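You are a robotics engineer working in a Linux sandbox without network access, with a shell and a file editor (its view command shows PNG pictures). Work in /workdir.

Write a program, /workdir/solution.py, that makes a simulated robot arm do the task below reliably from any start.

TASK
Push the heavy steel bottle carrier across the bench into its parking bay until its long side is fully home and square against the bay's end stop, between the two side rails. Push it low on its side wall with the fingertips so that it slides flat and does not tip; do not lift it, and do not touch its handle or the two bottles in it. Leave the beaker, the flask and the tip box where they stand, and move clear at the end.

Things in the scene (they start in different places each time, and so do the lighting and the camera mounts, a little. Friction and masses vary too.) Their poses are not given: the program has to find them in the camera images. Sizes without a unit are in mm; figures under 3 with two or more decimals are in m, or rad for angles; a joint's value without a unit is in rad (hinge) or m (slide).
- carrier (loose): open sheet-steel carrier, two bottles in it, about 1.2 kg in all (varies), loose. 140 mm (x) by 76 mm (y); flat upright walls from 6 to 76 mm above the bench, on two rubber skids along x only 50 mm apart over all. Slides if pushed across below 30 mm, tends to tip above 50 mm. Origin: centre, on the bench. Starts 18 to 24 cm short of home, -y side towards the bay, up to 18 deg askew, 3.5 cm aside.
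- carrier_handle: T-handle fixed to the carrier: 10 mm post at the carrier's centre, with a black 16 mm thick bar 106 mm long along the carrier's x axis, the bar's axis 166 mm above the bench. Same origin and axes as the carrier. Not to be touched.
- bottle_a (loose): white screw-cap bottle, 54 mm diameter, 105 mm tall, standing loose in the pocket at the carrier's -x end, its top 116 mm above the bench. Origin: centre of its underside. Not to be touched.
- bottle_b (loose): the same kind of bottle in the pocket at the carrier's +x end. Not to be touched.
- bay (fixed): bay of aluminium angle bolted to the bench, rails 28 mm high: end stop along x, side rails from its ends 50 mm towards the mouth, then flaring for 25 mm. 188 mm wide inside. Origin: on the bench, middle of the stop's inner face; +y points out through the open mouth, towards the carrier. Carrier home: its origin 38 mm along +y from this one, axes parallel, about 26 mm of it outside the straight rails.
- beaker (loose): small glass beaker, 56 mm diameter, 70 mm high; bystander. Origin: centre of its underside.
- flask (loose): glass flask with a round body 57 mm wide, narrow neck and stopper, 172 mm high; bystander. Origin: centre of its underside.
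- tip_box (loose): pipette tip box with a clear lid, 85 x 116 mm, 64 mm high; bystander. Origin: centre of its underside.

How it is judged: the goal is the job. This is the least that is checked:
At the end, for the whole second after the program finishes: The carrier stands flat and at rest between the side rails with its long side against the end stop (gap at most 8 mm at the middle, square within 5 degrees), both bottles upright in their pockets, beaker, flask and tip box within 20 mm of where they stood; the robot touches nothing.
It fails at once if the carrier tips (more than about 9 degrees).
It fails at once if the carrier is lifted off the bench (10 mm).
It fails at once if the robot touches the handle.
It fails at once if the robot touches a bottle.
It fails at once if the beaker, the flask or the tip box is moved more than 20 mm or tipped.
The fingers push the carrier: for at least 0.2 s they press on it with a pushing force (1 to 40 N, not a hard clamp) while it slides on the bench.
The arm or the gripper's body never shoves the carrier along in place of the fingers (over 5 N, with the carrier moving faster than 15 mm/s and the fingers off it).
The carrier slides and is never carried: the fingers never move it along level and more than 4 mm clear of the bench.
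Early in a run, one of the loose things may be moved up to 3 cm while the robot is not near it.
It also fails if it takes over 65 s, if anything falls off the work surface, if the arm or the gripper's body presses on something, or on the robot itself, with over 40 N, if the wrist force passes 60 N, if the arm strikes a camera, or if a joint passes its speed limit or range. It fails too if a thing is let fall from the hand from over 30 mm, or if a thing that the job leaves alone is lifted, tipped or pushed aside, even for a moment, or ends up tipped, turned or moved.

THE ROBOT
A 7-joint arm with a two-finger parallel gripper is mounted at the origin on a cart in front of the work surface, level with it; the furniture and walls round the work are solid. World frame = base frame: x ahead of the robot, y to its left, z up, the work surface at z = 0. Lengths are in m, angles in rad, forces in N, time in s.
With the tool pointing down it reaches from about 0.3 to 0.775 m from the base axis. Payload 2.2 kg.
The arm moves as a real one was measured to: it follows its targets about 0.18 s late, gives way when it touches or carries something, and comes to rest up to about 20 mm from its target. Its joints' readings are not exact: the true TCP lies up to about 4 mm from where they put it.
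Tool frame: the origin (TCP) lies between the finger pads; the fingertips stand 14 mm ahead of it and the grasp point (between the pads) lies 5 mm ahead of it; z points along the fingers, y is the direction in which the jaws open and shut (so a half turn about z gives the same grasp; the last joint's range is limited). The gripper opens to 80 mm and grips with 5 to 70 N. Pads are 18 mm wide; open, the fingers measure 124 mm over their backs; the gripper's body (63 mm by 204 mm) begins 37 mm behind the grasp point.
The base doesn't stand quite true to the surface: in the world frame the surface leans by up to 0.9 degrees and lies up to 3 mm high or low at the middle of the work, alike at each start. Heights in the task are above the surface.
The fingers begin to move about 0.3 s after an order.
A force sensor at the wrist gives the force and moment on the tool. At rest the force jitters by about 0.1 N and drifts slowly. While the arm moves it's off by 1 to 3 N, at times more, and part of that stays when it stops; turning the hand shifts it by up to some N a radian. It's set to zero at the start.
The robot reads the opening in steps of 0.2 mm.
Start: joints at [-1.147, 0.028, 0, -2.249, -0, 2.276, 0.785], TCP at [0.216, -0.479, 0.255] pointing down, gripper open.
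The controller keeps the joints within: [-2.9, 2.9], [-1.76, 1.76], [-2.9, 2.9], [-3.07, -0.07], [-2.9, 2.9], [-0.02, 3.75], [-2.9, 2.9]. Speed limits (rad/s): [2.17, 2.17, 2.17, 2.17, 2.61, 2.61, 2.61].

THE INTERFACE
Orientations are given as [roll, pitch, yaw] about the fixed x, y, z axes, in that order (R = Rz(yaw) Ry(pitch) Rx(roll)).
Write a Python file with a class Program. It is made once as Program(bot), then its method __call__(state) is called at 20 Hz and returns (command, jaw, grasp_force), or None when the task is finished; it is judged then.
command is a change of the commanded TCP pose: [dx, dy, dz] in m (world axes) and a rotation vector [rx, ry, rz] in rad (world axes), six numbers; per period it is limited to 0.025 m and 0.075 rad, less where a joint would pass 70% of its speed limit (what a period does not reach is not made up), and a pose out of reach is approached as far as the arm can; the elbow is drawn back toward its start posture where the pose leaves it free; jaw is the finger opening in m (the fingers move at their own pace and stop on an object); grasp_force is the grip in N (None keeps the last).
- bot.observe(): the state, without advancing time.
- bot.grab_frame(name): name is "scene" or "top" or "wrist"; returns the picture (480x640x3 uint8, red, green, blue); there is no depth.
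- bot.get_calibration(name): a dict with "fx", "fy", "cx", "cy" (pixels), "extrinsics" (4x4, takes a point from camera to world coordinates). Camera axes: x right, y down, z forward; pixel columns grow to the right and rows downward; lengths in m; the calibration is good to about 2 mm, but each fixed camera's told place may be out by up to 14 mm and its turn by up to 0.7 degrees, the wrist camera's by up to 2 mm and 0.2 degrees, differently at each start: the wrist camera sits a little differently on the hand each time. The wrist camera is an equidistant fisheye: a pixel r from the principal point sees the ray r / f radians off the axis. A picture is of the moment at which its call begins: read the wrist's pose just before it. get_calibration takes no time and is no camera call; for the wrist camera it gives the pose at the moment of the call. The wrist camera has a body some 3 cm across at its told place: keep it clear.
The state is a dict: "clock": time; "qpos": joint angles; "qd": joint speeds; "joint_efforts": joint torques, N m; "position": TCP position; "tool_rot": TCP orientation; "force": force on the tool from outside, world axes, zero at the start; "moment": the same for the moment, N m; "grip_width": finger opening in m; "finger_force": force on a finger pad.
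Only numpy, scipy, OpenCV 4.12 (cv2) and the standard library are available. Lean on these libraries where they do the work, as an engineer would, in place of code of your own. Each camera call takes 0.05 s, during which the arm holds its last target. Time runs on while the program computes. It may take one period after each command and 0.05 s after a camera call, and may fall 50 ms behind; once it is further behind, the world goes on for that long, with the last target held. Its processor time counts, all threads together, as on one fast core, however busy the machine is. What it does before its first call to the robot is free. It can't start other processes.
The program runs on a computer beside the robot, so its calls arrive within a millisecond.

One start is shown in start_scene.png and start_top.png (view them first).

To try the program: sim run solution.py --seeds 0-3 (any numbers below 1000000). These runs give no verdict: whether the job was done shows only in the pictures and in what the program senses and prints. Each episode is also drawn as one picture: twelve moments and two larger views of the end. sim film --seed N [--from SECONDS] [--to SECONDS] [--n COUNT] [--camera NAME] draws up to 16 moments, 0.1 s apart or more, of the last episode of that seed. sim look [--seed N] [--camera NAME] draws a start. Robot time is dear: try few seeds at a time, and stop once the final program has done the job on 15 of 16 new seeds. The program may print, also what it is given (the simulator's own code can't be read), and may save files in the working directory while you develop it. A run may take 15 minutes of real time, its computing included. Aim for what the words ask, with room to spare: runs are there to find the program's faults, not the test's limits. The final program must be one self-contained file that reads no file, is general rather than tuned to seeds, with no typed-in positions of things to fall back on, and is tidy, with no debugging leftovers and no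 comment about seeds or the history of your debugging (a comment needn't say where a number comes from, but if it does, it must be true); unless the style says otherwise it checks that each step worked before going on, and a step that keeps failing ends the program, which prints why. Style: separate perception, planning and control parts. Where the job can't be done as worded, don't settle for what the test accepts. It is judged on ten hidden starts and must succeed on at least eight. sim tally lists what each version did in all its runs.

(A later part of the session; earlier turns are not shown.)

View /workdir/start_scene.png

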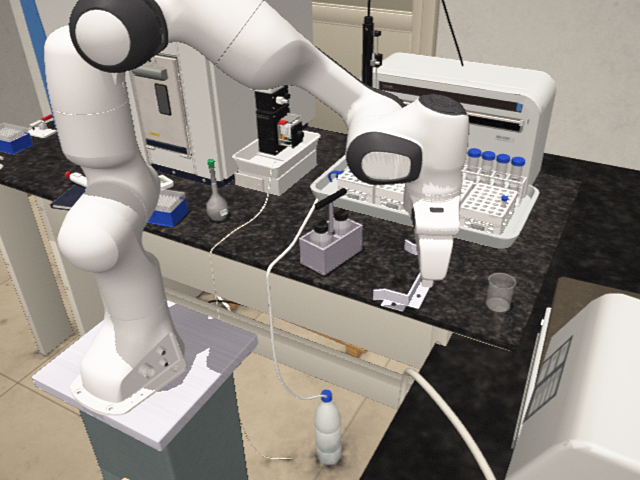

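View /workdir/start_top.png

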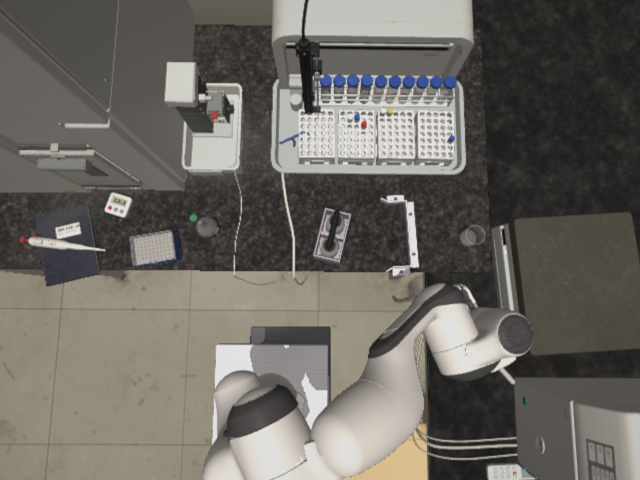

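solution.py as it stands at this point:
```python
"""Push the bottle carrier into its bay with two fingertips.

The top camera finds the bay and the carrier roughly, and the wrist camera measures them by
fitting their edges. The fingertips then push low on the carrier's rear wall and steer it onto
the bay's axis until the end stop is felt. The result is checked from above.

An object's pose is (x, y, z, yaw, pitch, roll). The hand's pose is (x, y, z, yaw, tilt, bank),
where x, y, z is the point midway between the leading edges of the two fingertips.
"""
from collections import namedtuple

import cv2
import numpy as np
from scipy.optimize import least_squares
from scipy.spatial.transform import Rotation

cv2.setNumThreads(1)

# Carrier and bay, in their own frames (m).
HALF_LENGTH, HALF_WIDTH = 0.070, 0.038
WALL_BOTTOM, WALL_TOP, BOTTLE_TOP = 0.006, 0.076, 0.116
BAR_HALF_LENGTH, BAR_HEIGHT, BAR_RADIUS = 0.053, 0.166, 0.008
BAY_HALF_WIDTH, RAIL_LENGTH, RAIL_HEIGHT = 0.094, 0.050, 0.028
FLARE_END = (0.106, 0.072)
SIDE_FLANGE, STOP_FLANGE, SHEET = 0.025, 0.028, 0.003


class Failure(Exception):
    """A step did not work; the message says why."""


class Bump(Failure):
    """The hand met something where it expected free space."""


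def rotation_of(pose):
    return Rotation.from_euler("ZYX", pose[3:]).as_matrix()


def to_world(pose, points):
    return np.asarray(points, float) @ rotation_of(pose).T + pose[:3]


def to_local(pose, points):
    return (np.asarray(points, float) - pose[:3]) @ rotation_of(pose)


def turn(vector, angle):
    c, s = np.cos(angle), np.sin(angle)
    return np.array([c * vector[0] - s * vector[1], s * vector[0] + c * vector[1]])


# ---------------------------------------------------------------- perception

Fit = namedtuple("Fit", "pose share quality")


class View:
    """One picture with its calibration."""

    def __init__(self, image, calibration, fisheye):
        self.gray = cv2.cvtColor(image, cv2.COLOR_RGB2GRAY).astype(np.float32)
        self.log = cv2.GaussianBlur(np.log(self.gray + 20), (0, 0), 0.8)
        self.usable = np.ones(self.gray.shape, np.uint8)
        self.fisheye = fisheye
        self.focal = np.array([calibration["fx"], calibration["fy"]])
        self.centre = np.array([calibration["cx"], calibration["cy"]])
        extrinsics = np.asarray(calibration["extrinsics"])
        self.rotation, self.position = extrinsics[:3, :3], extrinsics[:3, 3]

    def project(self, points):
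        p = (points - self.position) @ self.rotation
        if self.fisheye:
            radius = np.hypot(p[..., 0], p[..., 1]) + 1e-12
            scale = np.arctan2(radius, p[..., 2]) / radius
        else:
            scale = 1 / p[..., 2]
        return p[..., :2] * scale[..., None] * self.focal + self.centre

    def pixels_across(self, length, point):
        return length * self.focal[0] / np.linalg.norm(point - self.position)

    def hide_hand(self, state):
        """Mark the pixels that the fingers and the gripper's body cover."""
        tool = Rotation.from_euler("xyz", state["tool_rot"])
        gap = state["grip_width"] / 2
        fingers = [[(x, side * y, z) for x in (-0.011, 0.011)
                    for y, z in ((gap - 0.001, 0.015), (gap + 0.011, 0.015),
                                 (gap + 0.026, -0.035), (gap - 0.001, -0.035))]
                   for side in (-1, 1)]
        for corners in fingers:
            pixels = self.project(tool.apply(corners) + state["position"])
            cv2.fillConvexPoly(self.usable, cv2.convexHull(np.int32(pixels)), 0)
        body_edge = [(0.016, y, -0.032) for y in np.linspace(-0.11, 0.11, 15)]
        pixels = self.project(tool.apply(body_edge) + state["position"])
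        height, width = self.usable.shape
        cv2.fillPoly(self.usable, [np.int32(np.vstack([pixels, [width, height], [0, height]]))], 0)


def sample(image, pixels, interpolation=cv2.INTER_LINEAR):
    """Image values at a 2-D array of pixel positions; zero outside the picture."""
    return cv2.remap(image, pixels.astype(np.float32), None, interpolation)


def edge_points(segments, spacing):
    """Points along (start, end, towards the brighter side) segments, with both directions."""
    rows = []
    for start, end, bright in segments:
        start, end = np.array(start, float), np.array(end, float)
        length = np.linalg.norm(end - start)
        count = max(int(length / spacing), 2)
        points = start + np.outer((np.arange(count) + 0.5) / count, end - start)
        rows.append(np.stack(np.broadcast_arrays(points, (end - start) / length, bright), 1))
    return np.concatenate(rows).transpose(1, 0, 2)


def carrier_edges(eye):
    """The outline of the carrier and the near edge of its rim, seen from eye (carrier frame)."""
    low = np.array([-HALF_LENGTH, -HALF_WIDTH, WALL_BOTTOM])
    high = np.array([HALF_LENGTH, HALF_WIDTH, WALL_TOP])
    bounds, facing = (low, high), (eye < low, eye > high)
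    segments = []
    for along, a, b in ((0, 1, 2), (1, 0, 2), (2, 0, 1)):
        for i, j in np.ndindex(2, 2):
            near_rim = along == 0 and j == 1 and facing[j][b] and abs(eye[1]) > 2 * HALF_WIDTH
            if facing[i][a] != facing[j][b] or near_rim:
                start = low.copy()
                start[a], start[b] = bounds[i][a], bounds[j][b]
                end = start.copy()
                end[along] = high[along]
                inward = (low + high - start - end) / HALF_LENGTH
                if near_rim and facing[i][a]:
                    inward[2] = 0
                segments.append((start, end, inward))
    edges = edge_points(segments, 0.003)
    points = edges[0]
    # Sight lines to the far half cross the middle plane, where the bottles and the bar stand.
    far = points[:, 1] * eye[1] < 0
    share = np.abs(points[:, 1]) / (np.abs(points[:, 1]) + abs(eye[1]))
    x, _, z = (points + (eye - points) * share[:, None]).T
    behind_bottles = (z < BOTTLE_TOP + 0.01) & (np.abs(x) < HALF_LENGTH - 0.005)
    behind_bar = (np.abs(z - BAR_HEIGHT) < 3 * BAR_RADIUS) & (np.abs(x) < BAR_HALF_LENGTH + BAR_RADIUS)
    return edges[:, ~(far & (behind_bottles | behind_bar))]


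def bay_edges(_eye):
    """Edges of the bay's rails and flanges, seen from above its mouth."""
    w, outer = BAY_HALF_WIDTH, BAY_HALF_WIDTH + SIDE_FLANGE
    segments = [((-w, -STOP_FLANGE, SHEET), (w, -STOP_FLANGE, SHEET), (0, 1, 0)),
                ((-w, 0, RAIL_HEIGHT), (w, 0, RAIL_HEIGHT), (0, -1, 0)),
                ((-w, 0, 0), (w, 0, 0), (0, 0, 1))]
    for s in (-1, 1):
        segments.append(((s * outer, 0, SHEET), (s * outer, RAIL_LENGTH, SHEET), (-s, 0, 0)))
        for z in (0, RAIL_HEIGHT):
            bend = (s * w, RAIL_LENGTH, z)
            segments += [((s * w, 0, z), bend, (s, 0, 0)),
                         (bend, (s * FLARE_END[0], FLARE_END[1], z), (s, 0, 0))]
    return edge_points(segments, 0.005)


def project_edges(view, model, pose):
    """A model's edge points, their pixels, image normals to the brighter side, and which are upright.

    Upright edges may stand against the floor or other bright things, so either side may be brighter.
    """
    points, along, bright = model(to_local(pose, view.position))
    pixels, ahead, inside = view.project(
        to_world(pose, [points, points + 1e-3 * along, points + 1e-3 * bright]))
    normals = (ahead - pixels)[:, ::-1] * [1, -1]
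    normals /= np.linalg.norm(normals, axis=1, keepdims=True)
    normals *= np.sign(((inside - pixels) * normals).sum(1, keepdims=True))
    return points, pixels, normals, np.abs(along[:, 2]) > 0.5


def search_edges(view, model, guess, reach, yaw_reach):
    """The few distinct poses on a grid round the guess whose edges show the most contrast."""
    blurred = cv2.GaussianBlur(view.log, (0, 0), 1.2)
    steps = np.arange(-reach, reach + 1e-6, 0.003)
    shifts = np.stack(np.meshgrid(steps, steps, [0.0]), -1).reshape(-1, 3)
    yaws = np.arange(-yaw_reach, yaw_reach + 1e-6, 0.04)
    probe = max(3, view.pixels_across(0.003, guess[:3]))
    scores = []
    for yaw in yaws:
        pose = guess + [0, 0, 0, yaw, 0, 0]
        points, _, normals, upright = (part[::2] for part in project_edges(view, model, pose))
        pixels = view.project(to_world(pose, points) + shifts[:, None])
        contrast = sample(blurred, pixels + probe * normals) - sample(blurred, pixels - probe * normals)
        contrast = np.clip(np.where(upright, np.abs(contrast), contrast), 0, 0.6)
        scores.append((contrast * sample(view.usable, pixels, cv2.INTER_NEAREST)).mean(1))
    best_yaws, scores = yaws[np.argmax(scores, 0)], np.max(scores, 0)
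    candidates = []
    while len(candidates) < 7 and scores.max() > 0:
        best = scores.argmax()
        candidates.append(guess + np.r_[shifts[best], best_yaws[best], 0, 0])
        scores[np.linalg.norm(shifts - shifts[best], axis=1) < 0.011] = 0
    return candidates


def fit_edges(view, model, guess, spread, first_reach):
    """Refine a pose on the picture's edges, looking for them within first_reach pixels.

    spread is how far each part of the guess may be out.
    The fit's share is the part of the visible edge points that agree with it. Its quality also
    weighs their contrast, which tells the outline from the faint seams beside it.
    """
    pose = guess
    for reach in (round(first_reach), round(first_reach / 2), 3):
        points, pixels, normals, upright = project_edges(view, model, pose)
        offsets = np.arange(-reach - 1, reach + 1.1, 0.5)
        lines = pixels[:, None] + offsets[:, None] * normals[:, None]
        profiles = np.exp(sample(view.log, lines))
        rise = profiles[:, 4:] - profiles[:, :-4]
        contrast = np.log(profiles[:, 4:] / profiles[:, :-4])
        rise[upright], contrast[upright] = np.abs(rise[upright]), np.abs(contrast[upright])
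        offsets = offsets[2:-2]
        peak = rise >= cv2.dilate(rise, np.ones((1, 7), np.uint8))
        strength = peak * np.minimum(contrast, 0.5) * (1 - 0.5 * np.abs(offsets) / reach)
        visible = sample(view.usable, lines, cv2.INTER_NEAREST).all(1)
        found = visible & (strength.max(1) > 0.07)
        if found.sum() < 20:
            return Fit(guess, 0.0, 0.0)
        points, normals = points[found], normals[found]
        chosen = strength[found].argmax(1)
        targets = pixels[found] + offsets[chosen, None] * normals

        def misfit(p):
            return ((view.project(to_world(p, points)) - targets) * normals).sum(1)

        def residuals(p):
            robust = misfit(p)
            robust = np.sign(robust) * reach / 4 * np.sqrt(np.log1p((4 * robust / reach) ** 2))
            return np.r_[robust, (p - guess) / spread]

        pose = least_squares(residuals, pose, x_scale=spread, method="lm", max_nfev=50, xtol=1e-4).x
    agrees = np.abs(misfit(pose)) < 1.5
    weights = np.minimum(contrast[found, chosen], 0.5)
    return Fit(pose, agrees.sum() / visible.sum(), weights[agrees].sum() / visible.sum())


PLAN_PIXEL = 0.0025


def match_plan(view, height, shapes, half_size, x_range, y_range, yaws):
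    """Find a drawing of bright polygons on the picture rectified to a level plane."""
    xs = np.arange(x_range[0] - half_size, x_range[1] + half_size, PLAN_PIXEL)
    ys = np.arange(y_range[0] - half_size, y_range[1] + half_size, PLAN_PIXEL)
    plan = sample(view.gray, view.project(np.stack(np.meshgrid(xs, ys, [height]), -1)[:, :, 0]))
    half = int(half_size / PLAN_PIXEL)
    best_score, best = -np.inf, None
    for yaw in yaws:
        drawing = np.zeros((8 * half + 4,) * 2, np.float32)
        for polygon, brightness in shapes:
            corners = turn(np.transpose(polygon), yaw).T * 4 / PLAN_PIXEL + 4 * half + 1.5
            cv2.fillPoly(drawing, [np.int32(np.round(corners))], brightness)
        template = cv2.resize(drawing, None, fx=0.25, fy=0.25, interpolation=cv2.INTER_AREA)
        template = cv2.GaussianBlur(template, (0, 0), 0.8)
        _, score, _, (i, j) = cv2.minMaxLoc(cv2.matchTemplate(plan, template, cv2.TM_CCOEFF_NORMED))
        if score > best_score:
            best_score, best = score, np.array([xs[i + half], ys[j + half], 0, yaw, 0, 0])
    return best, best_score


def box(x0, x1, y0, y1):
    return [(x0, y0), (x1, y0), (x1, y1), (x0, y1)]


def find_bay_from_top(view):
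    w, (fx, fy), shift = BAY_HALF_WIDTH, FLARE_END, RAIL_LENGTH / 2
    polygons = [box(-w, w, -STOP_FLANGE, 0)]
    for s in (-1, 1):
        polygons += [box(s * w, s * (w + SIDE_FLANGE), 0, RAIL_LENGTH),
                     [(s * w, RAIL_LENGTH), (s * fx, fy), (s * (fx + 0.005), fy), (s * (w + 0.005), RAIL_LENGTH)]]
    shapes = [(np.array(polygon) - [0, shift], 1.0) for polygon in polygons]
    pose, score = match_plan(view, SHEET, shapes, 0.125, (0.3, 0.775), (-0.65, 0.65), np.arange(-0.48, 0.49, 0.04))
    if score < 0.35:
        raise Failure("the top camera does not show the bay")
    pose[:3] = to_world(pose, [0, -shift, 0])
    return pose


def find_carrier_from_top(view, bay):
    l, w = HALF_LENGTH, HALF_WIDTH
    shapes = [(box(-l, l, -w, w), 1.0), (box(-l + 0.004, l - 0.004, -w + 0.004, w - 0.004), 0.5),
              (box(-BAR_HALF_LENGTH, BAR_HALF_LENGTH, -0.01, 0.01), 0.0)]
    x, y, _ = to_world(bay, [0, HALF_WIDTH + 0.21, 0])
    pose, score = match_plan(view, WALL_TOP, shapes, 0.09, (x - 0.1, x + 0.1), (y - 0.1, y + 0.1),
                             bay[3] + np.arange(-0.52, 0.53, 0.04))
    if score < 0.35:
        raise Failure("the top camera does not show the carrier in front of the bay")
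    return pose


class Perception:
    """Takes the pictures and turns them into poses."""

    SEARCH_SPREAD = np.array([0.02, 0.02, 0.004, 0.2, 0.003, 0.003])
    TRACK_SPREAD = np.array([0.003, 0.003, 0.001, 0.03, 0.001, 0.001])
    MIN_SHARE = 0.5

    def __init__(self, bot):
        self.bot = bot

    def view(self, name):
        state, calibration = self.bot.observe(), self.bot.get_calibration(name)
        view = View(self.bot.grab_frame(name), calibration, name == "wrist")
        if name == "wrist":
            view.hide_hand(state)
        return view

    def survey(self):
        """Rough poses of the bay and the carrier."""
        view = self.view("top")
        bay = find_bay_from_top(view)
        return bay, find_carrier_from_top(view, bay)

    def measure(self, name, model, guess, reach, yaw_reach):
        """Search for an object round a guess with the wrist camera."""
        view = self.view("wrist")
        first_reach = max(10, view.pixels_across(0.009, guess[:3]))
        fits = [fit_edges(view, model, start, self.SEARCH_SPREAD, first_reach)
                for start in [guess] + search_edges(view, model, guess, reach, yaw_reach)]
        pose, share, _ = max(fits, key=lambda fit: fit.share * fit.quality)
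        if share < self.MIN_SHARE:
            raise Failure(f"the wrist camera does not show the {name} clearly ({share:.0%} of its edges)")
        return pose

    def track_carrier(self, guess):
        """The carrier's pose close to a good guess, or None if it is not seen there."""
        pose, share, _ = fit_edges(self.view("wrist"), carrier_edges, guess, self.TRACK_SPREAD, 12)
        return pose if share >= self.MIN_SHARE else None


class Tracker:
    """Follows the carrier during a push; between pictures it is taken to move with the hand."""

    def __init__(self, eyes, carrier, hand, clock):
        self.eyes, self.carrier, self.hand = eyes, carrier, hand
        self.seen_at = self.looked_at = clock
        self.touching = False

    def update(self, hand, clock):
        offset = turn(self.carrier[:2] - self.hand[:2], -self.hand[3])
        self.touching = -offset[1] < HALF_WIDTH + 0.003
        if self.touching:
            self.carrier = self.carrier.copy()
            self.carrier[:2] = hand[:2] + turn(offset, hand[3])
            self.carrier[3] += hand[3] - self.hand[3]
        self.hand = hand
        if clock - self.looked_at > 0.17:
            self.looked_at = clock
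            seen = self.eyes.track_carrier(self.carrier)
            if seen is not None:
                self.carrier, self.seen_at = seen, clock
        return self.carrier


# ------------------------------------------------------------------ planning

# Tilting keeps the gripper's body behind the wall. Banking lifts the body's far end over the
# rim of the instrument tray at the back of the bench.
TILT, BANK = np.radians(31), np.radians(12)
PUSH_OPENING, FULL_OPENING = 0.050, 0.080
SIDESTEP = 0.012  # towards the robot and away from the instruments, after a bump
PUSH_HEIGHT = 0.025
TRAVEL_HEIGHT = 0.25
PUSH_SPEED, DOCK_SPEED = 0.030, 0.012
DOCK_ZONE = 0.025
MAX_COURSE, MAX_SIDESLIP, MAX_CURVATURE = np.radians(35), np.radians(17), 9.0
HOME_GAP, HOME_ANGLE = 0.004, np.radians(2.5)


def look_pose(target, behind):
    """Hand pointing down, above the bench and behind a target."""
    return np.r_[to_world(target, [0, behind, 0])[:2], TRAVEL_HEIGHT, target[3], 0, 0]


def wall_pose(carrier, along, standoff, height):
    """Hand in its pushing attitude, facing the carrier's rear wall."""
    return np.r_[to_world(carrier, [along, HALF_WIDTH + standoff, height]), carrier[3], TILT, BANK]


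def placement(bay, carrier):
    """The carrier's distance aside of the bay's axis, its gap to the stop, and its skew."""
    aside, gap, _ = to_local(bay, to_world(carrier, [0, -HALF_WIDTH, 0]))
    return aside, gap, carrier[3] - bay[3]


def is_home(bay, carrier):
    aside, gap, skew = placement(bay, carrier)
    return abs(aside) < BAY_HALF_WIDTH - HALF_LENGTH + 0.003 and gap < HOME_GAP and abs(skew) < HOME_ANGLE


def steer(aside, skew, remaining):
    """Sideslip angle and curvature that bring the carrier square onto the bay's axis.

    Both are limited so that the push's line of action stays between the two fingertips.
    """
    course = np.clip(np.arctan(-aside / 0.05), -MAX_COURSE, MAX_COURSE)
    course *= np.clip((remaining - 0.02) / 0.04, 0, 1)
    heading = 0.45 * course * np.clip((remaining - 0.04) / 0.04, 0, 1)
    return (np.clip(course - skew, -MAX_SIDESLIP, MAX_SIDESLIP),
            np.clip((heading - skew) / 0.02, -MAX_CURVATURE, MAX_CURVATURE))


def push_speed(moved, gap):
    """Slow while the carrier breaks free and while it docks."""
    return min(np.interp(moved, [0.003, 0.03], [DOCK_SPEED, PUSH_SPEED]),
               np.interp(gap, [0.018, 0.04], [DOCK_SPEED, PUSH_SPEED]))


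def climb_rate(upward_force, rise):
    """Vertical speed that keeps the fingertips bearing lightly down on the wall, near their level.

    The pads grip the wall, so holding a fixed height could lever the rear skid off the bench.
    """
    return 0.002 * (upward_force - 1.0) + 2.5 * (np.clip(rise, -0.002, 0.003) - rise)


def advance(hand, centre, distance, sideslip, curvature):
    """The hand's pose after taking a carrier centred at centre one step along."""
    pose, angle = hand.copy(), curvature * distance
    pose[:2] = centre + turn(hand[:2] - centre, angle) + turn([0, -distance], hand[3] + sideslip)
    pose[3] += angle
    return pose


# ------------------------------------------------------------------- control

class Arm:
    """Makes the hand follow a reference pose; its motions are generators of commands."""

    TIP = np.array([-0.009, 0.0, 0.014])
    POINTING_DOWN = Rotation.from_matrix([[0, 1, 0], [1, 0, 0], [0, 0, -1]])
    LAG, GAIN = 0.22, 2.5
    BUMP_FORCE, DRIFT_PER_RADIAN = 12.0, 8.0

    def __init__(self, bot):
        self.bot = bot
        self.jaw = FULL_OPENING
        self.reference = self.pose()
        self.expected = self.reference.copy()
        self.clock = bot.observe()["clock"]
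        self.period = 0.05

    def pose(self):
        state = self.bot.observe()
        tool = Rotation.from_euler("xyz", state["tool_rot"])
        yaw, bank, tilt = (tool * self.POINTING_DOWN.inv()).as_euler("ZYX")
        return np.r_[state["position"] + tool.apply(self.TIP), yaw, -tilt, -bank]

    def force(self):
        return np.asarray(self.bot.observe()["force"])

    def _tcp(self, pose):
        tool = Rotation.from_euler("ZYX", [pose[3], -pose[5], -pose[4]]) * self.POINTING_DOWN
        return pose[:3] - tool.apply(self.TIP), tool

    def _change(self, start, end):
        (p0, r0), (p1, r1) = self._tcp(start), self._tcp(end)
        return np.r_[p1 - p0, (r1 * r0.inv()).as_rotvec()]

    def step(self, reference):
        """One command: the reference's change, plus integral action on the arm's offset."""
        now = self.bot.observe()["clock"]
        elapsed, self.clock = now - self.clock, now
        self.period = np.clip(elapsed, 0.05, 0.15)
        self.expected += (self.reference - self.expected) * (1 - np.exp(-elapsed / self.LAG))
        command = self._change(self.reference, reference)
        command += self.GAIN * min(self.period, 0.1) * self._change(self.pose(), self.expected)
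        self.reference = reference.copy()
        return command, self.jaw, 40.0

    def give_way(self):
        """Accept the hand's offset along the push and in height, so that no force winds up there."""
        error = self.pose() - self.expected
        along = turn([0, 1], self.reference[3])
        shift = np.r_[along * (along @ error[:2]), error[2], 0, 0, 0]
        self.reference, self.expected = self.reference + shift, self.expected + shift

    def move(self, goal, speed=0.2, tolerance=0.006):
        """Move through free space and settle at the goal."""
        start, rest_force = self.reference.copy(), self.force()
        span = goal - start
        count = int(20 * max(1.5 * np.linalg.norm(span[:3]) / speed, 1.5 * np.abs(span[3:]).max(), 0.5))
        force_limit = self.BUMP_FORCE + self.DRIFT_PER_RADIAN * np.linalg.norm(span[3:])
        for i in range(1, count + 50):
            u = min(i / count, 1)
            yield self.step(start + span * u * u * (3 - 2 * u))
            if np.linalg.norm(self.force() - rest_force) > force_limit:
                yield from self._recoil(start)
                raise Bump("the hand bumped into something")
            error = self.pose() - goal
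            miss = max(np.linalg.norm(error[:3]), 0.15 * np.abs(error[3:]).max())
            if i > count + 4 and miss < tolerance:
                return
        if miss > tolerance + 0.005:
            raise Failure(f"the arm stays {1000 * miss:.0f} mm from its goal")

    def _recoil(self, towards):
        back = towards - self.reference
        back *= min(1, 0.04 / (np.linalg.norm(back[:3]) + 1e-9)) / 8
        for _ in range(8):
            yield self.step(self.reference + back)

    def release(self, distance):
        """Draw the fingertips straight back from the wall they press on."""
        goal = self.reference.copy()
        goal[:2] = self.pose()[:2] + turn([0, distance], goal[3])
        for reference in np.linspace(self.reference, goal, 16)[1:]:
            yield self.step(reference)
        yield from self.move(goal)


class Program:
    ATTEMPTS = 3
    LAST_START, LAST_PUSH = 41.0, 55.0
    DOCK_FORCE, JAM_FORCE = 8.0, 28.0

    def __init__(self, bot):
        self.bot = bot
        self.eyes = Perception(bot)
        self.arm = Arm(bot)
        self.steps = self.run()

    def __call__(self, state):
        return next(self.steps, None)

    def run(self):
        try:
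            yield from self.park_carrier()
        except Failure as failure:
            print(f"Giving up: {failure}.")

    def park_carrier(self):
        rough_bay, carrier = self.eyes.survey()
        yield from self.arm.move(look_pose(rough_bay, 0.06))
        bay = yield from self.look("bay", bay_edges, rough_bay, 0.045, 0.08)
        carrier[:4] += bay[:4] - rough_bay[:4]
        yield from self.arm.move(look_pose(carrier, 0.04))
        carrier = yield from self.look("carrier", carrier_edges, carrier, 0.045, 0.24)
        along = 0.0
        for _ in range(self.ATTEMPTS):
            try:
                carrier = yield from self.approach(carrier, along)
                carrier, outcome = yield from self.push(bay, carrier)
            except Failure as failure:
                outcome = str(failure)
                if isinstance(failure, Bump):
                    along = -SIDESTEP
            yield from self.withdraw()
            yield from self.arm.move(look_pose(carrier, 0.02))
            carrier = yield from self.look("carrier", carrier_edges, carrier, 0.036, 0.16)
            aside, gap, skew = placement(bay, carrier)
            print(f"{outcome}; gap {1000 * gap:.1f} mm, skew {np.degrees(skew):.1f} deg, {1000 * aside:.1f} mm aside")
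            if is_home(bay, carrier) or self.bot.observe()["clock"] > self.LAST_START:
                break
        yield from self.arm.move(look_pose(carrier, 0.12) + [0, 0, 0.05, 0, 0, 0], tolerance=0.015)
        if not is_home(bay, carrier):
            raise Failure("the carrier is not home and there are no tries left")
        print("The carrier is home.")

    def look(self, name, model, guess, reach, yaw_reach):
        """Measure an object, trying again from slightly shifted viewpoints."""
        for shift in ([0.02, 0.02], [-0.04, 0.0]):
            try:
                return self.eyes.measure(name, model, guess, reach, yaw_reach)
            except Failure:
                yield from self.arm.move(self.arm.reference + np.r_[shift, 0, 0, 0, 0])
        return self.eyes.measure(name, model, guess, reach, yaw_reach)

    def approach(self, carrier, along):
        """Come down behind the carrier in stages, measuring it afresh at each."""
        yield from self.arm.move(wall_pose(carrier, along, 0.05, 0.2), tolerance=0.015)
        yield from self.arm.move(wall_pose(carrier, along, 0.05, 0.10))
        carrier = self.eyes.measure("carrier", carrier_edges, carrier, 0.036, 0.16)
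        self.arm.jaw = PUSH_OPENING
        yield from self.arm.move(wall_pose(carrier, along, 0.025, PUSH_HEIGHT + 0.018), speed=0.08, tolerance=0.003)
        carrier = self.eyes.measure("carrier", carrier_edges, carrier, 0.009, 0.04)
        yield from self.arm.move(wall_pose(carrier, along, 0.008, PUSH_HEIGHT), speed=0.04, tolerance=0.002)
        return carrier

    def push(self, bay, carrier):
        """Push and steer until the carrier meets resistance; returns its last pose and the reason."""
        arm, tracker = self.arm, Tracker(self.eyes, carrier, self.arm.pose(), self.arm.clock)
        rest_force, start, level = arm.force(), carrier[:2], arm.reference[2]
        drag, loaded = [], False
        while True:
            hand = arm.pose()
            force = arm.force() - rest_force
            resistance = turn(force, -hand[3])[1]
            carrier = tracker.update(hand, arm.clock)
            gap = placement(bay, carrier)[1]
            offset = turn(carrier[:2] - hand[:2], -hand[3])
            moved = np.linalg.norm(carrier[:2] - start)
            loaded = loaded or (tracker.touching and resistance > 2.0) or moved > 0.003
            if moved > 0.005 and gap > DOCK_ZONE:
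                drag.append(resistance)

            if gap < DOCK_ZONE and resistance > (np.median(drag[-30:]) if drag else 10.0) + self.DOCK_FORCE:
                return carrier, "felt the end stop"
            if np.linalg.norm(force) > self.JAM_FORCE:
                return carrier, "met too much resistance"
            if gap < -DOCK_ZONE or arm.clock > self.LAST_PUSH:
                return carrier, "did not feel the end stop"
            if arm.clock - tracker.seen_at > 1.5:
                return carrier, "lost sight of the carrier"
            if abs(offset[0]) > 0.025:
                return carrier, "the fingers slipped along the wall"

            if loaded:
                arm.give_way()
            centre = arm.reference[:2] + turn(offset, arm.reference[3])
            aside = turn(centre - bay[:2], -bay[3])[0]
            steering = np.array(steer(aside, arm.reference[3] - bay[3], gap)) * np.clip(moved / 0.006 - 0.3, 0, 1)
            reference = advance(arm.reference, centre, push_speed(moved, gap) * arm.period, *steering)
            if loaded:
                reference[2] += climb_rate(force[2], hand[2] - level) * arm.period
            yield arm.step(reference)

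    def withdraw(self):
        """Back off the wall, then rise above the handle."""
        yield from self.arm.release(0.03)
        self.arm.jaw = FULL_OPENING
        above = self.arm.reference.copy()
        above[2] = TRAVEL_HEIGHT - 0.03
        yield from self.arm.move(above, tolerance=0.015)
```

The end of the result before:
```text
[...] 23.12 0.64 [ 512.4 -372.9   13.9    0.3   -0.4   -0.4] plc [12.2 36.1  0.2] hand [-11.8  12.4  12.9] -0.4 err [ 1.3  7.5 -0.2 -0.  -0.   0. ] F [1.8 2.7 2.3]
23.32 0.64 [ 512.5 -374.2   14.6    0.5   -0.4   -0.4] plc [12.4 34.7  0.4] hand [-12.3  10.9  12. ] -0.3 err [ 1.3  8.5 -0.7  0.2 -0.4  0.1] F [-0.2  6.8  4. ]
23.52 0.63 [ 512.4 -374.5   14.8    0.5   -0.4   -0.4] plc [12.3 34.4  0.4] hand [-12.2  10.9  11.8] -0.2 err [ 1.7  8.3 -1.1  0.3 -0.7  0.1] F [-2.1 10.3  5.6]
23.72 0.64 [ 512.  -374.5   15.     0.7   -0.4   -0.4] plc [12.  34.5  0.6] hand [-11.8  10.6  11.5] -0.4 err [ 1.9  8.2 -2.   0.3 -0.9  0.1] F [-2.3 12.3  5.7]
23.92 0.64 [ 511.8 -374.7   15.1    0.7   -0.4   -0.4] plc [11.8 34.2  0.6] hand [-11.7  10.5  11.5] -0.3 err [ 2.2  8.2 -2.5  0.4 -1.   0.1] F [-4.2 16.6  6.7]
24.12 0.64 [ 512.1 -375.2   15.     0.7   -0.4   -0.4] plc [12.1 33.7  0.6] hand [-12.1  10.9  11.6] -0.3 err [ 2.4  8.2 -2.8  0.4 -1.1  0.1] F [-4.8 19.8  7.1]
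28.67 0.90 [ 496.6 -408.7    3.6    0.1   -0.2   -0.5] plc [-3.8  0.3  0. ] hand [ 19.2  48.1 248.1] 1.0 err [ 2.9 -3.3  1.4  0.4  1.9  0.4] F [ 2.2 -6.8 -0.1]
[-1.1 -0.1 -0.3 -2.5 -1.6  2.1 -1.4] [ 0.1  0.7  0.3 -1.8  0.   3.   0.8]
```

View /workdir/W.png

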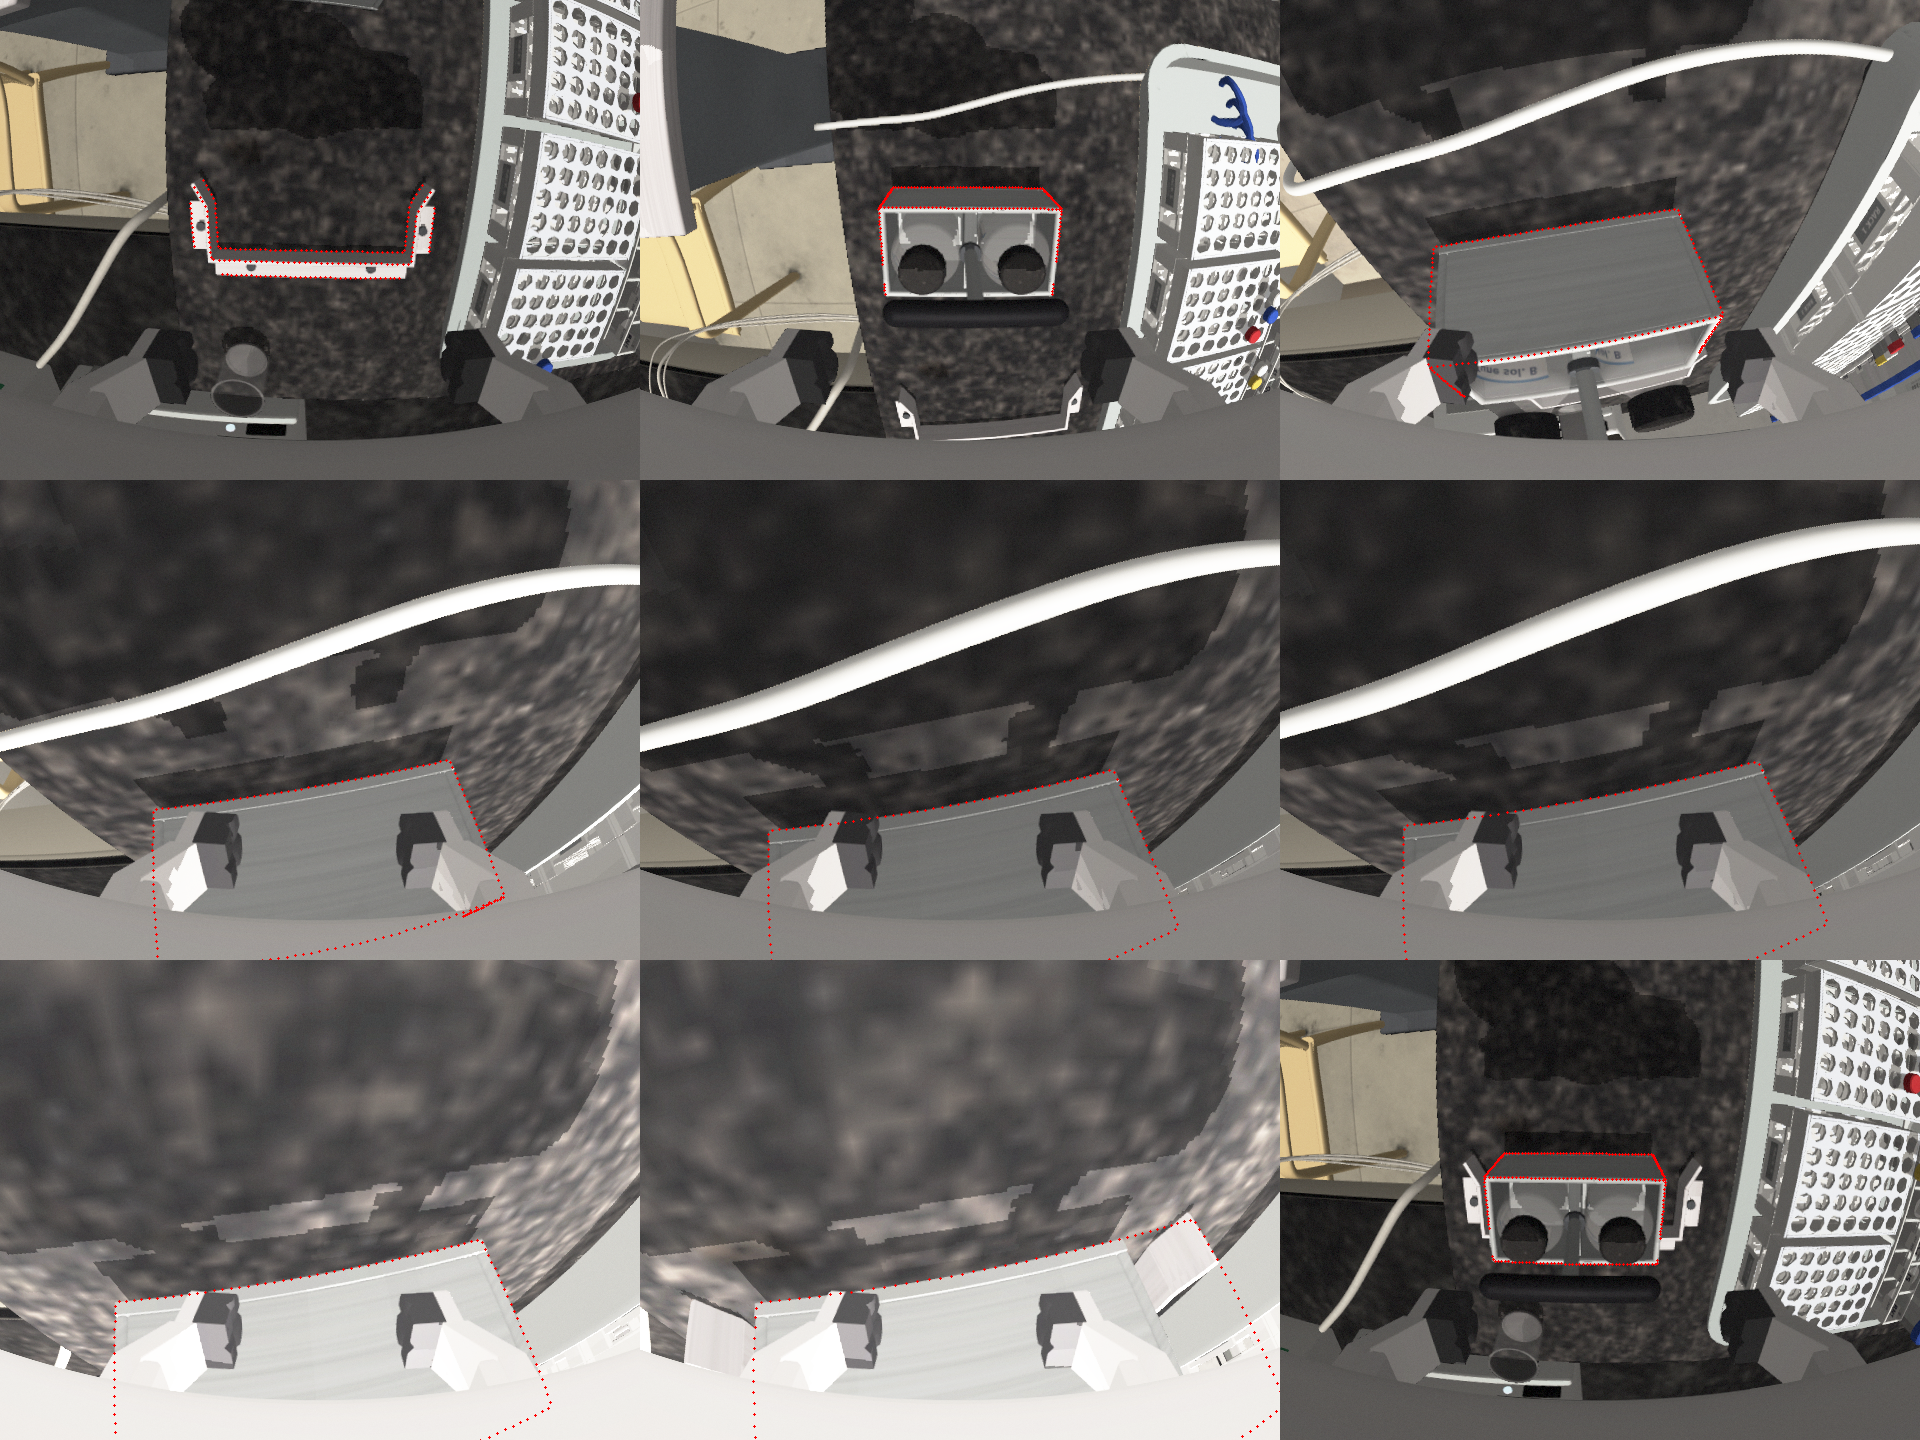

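```bash
cd /workdir; python3 - <<'E'
s=open('solution.py').read()
def rep(a,b):
    global s
    assert s.count(a)==1,a
    s=s.replace(a,b)
rep('''    """Follows the carrier during a push; between pictures it is taken to move with the hand."""
''','''    """Follows the carrier during a push; between pictures it is taken to move with the hand.

    A fit that leaves the bench's height has caught another edge, such as a rail's, and is ignored.
    """
''')
rep('''        self.touching = False
''','''        self.bench_height = carrier[2]
        self.touching = False
''')
rep('''            if seen is not None:
''','''            if seen is not None and abs(seen[2] - self.bench_height) < 0.002:
                self.bench_height += 0.15 * (seen[2] - self.bench_height)
''')
rep("tracker.seen_at > 1.5","tracker.seen_at > 2.5")
open('solution.py','w').write(s)
E
cat > st3.py <<'E'
import pickle,glob,numpy as np,solution as S
np.set_printoptions(precision=1,suppress=True,linewidth=190)
class P(S.Perception):
    def view(s,n):return s.v
for f in sorted(glob.glob('rec/*.pkl')):
    log,fr,fits=pickle.load(open(f,'rb'));e=P(None);T=np.array([l[0]['clock'] for l in log])
    hand=lambda i:log[np.searchsorted(T,fr[i][1]['clock'])][2]
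    g=[x for x in fits if x[0]==5][0][2];tr=S.Tracker(e,g,hand(5),0);o=[]
    for i in range(5,len(fr)-1):
        _,st,c,im=fr[i];e.v=S.View(im,c,True);e.v.hide_hand(st);p=tr.update(hand(i),st['clock']);o.append('%.0f%s'%(S.to_local(p,hand(i)[:3])[1]*1e3,'' if tr.seen_at==st['clock'] else '*'))
    print(f,' '.join(o))
E
python3 st3.py
```

```text
rec/1759.pkl 47 45 42 39 38 38 37 37 37 37 37 37 36 36 36 36 36 36 36 36 36 36 36 36 36 36 36 36 36 36 36 36 36 36 36 36 36 36 36 36 36 36 36 36 36 36 36
rec/1760.pkl 47 45 42 39 38 38 38 38 37 37 37 37 37 37 37 37 37 37 37 37 37 37 37 37 37 37 37 37 37 37 37 37 37 37 37 37 37 37 37 37 37 37 34 34* 36 37 37 37 36 36 37 36 36 36 36
```

```bash
cd /workdir; sim run solution.py --seeds 200-207 | grep -v drawn
```

```text
seed 200: ran (29.79 s, 0.59 s of it while the program computed)
  peaks (forces smoothed over 0.04 s; joint_speed as a share of its limit): {'wrist_N': 17.14, 'joint_speed': 0.71}
  printed:
    felt the end stop; gap 0.3 mm, skew -0.1 deg, -0.9 mm aside
    The carrier is home.
seed 201: ran (31.4 s, 0.55 s of it while the program computed)
  peaks (forces smoothed over 0.04 s; joint_speed as a share of its limit): {'wrist_N': 21.35, 'joint_speed': 0.72}
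  printed:
    felt the end stop; gap 0.5 mm, skew -0.6 deg, -1.4 mm aside
    The carrier is home.
seed 202: ran (32.01 s, 0.66 s of it while the program computed)
  peaks (forces smoothed over 0.04 s; joint_speed as a share of its limit): {'wrist_N': 17.29, 'joint_speed': 0.72}
  printed:
    felt the end stop; gap -0.2 mm, skew -0.2 deg, -2.7 mm aside
    The carrier is home.
seed 203: ran (30.34 s, 0.59 s of it while the program computed)
  peaks (forces smoothed over 0.04 s; joint_speed as a share of its limit): {'wrist_N': 18.33, 'joint_speed': 0.72}
  printed:
    felt the end stop; gap 0.2 mm, skew -0.3 deg, -1.9 mm aside
    The carrier is home.
seed 204: ran (29.96 s, 0.56 s of it while the program computed)
  peaks (forces smoothed over 0.04 s; joint_speed as a share of its limit): {'wrist_N': 17.87, 'joint_speed': 0.72}
  printed:
    felt the end stop; gap -0.5 mm, skew -0.2 deg, -4.2 mm aside
    The carrier is home.
seed 205: ran (28.59 s, 0.54 s of it while the program computed)
  peaks (forces smoothed over 0.04 s; joint_speed as a share of its limit): {'wrist_N': 18.43, 'joint_speed': 0.7}
  printed:
    felt the end stop; gap 0.3 mm, skew -0.6 deg, -3.6 mm aside
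    The carrier is home.
seed 206: ran (30.52 s, 0.53 s of it while the program computed)
  peaks (forces smoothed over 0.04 s; joint_speed as a share of its limit): {'wrist_N': 18.22, 'joint_speed': 0.72}
  printed:
    felt the end stop; gap 0.6 mm, skew -0.2 deg, 1.1 mm aside
    The carrier is home.
seed 207: ran (31.21 s, 0.61 s of it while the program computed)
  peaks (forces smoothed over 0.04 s; joint_speed as a share of its limit): {'wrist_N': 20.46, 'joint_speed': 0.72}
  printed:
    felt the end stop; gap 0.5 mm, skew -0.3 deg, -1.6 mm aside
    The carrier is home.
8 run
```

```bash
cd /workdir; sim run solution.py --seeds 208-215 | grep -v drawn; sim tally; python3 - <<'E'
import cv2,glob,numpy as np
L=[]
for s in range(200,216):
    im=cv2.imread(glob.glob('pics/film_*_%d.png'%s)[0]);c=cv2.resize(im[860:1040,190:430],None,fx=2,fy=2,interpolation=cv2.INTER_CUBIC);c=cv2.convertScaleAbs(c,alpha=1.5);cv2.putText(c,str(s),(5,20),0,.7,(0,255,255),2);L.append(c)
cv2.imwrite('E.png',np.vstack([np.hstack(L[i:i+4]) for i in range(0,16,4)]))
E
sim film --seed 201 --from 12 --to 25 --n 12 --camera scene
```

View /workdir/E.png

```text
seed 208: ran (32.37 s, 0.52 s of it while the program computed)
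  peaks (forces smoothed over 0.04 s; joint_speed as a share of its limit): {'wrist_N': 16.27, 'joint_speed': 0.72}
  printed:
    felt the end stop; gap 0.2 mm, skew -0.3 deg, 0.1 mm aside
    The carrier is home.
seed 209: ran (32.38 s, 0.58 s of it while the program computed)
  peaks (forces smoothed over 0.04 s; joint_speed as a share of its limit): {'wrist_N': 19.07, 'joint_speed': 0.72}
  printed:
    felt the end stop; gap 0.1 mm, skew -0.2 deg, -1.1 mm aside
    The carrier is home.
seed 210: ran (30.94 s, 0.54 s of it while the program computed)
  peaks (forces smoothed over 0.04 s; joint_speed as a share of its limit): {'wrist_N': 17.64, 'joint_speed': 0.73}
  printed:
    felt the end stop; gap 0.7 mm, skew -0.2 deg, -2.0 mm aside
    The carrier is home.
seed 211: ran (33.79 s, 0.54 s of it while the program computed)
  peaks (forces smoothed over 0.04 s; joint_speed as a share of its limit): {'wrist_N': 17.99, 'joint_speed': 0.73}
  printed:
    felt the end stop; gap 0.7 mm, skew -0.5 deg, -2.7 mm aside
    The carrier is home.
seed 212: ran (33.15 s, 0.6 s of it while the program computed)
  peaks (forces smoothed over 0.04 s; joint_speed as a share of its limit): {'wrist_N': 15.88, 'joint_speed': 0.73}
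  printed:
    felt the end stop; gap 0.6 mm, skew -0.2 deg, -2.5 mm aside
    The carrier is home.
seed 213: ran (30.47 s, 0.57 s of it while the program computed)
  peaks (forces smoothed over 0.04 s; joint_speed as a share of its limit): {'wrist_N': 17.86, 'joint_speed': 0.71}
  printed:
    felt the end stop; gap 0.1 mm, skew -0.3 deg, -0.9 mm aside
    The carrier is home.
seed 214: ran (32.38 s, 0.53 s of it while the program computed)
  peaks (forces smoothed over 0.04 s; joint_speed as a share of its limit): {'wrist_N': 17.1, 'joint_speed': 0.73}
  printed:
    felt the end stop; gap 0.4 mm, skew -0.4 deg, -2.7 mm aside
    The carrier is home.
seed 215: ran (30.7 s, 0.55 s of it while the program computed)
  peaks (forces smoothed over 0.04 s; joint_speed as a share of its limit): {'wrist_N': 17.09, 'joint_speed': 0.73}
  printed:
    felt the end stop; gap 0.1 mm, skew -0.4 deg, -2.8 mm aside
    The carrier is home.
8 run
version 1, cap.py: 6 runs, on seeds 0-5; peak wrist force 0 N, highest fall 0 mm, largest shift of a thing to be left alone 0 mm
version 2, ex.py: 1 runs, on seeds 3; peak wrist force 1 N, highest fall 0 mm, largest shift of a thing to be left alone 0 mm
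version 3, dev.py: 1 runs, on seeds 3; peak wrist force 15 N, highest fall 0 mm, largest shift of a thing to be left alone 0 mm
version 4, dev.py: 2 runs, on seeds 0,2; peak wrist force 20 N, highest fall 0 mm, largest shift of a thing to be left alone 0 mm
version 5, dev.py: 6 runs, on seeds 1,4-8; peak wrist force 20 N, highest fall 0 mm, largest shift of a thing to be left alone 0 mm
version 6, dev.py: 2 runs, on seeds 0,4; peak wrist force 20 N, highest fall 0 mm, largest shift of a thing to be left alone 0 mm
version 7, solution.py: 8 runs, on seeds 100-107; peak wrist force 30 N, highest fall 0 mm, largest shift of a thing to be left alone 0 mm
version 8, dev.py: 2 runs, on seeds 101,106; peak wrist force 29 N, highest fall 0 mm, largest shift of a thing to be left alone 0 mm
version 9, solution.py as it stands: 16 runs, on seeds 200-215; peak wrist force 21 N, highest fall 0 mm, largest shift of a thing to be left alone 0 mm
picture: /workdir/pics/part_1_201.png
```

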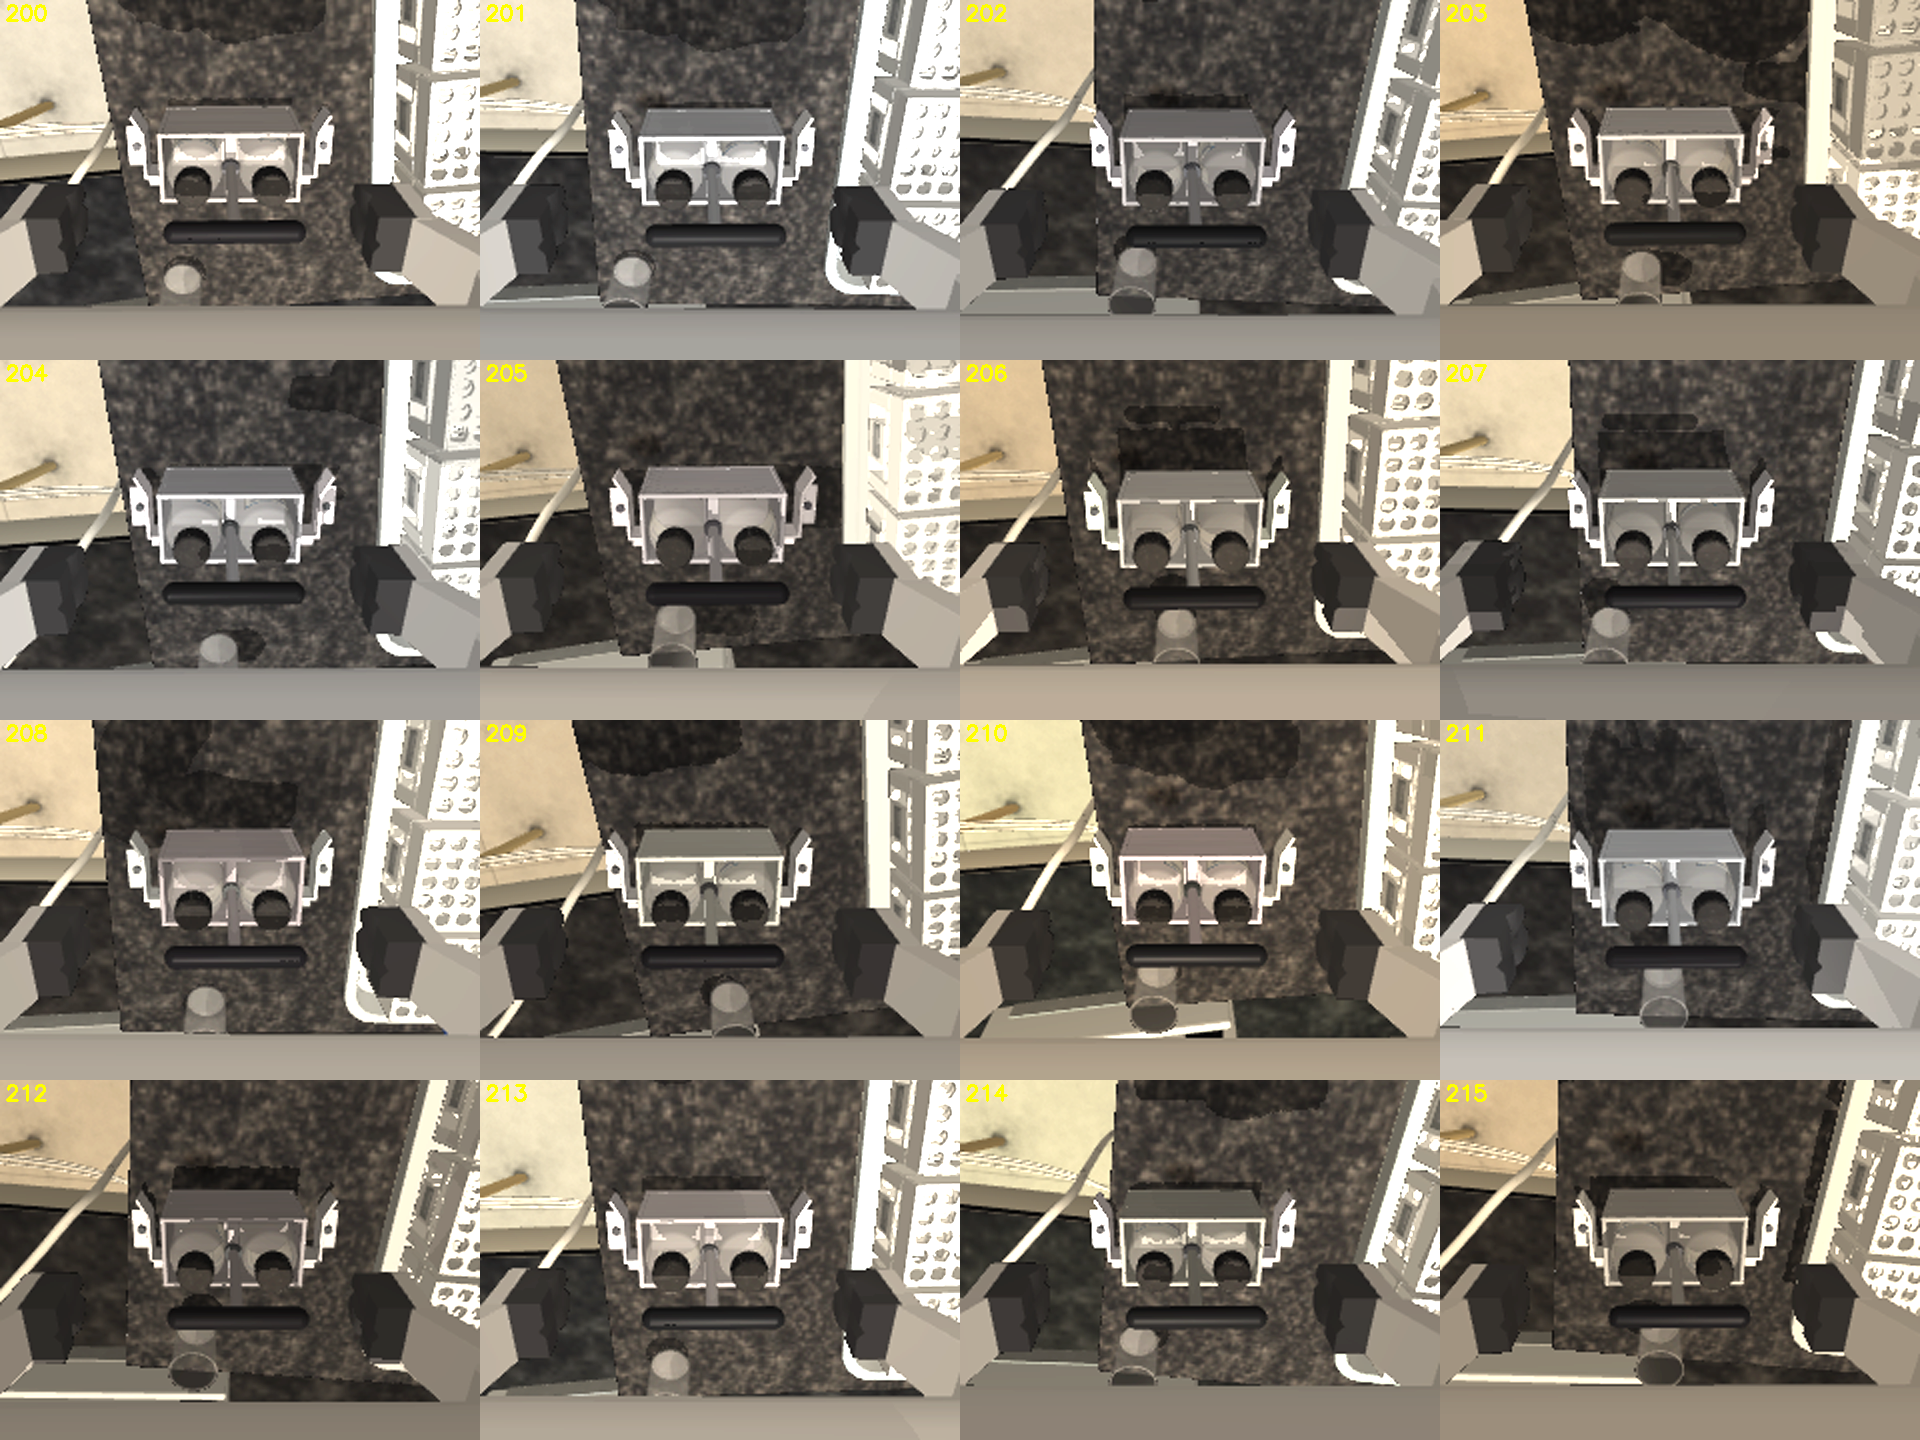

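View /workdir/pics/part_1_201.png

```bash
cd /workdir; rm -rf cap rec __pycache__ ex_*.pkl cap.py ex.py v*.py t1.py tr.py st*.py an.py chk.py dev.py tail.py out.txt O.png S.png T.png W.png E.png; ls; grep -nE "seed|open\(|pickle" solution.py; sim tally | tail -1
```

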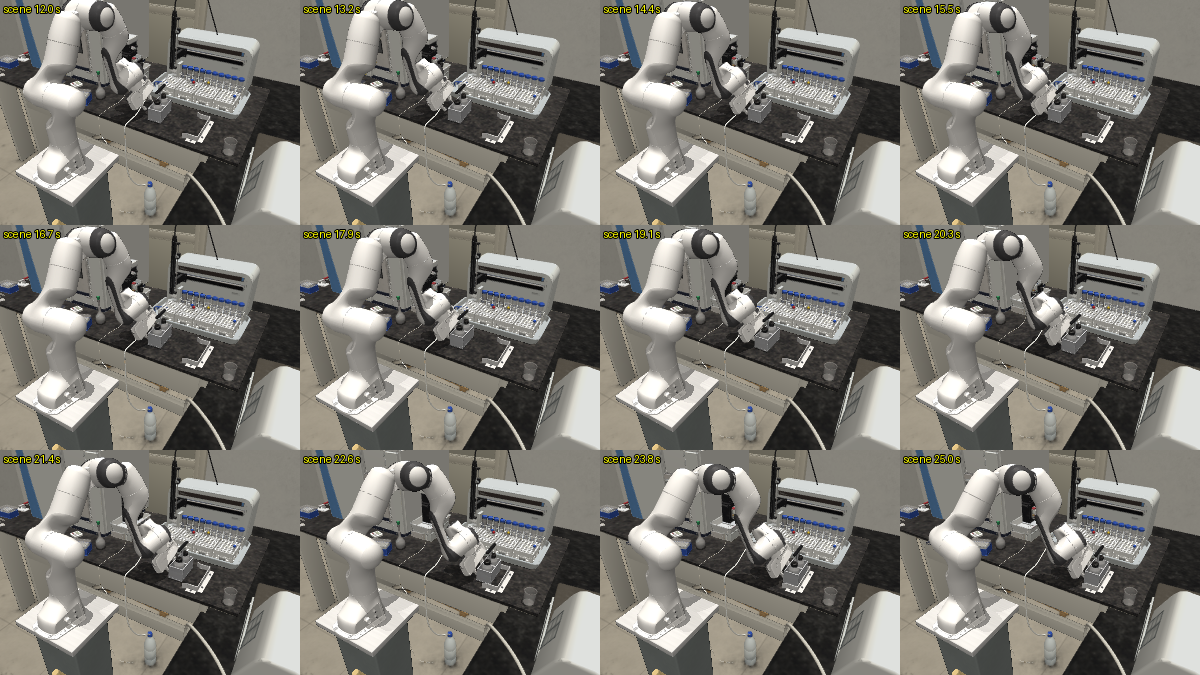

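```text
pics
solution.py
start_scene.png
start_top.png
version 9, solution.py as it stands: 16 runs, on seeds 200-215; peak wrist force 21 N, highest fall 0 mm, largest shift of a thing to be left alone 0 mm
```

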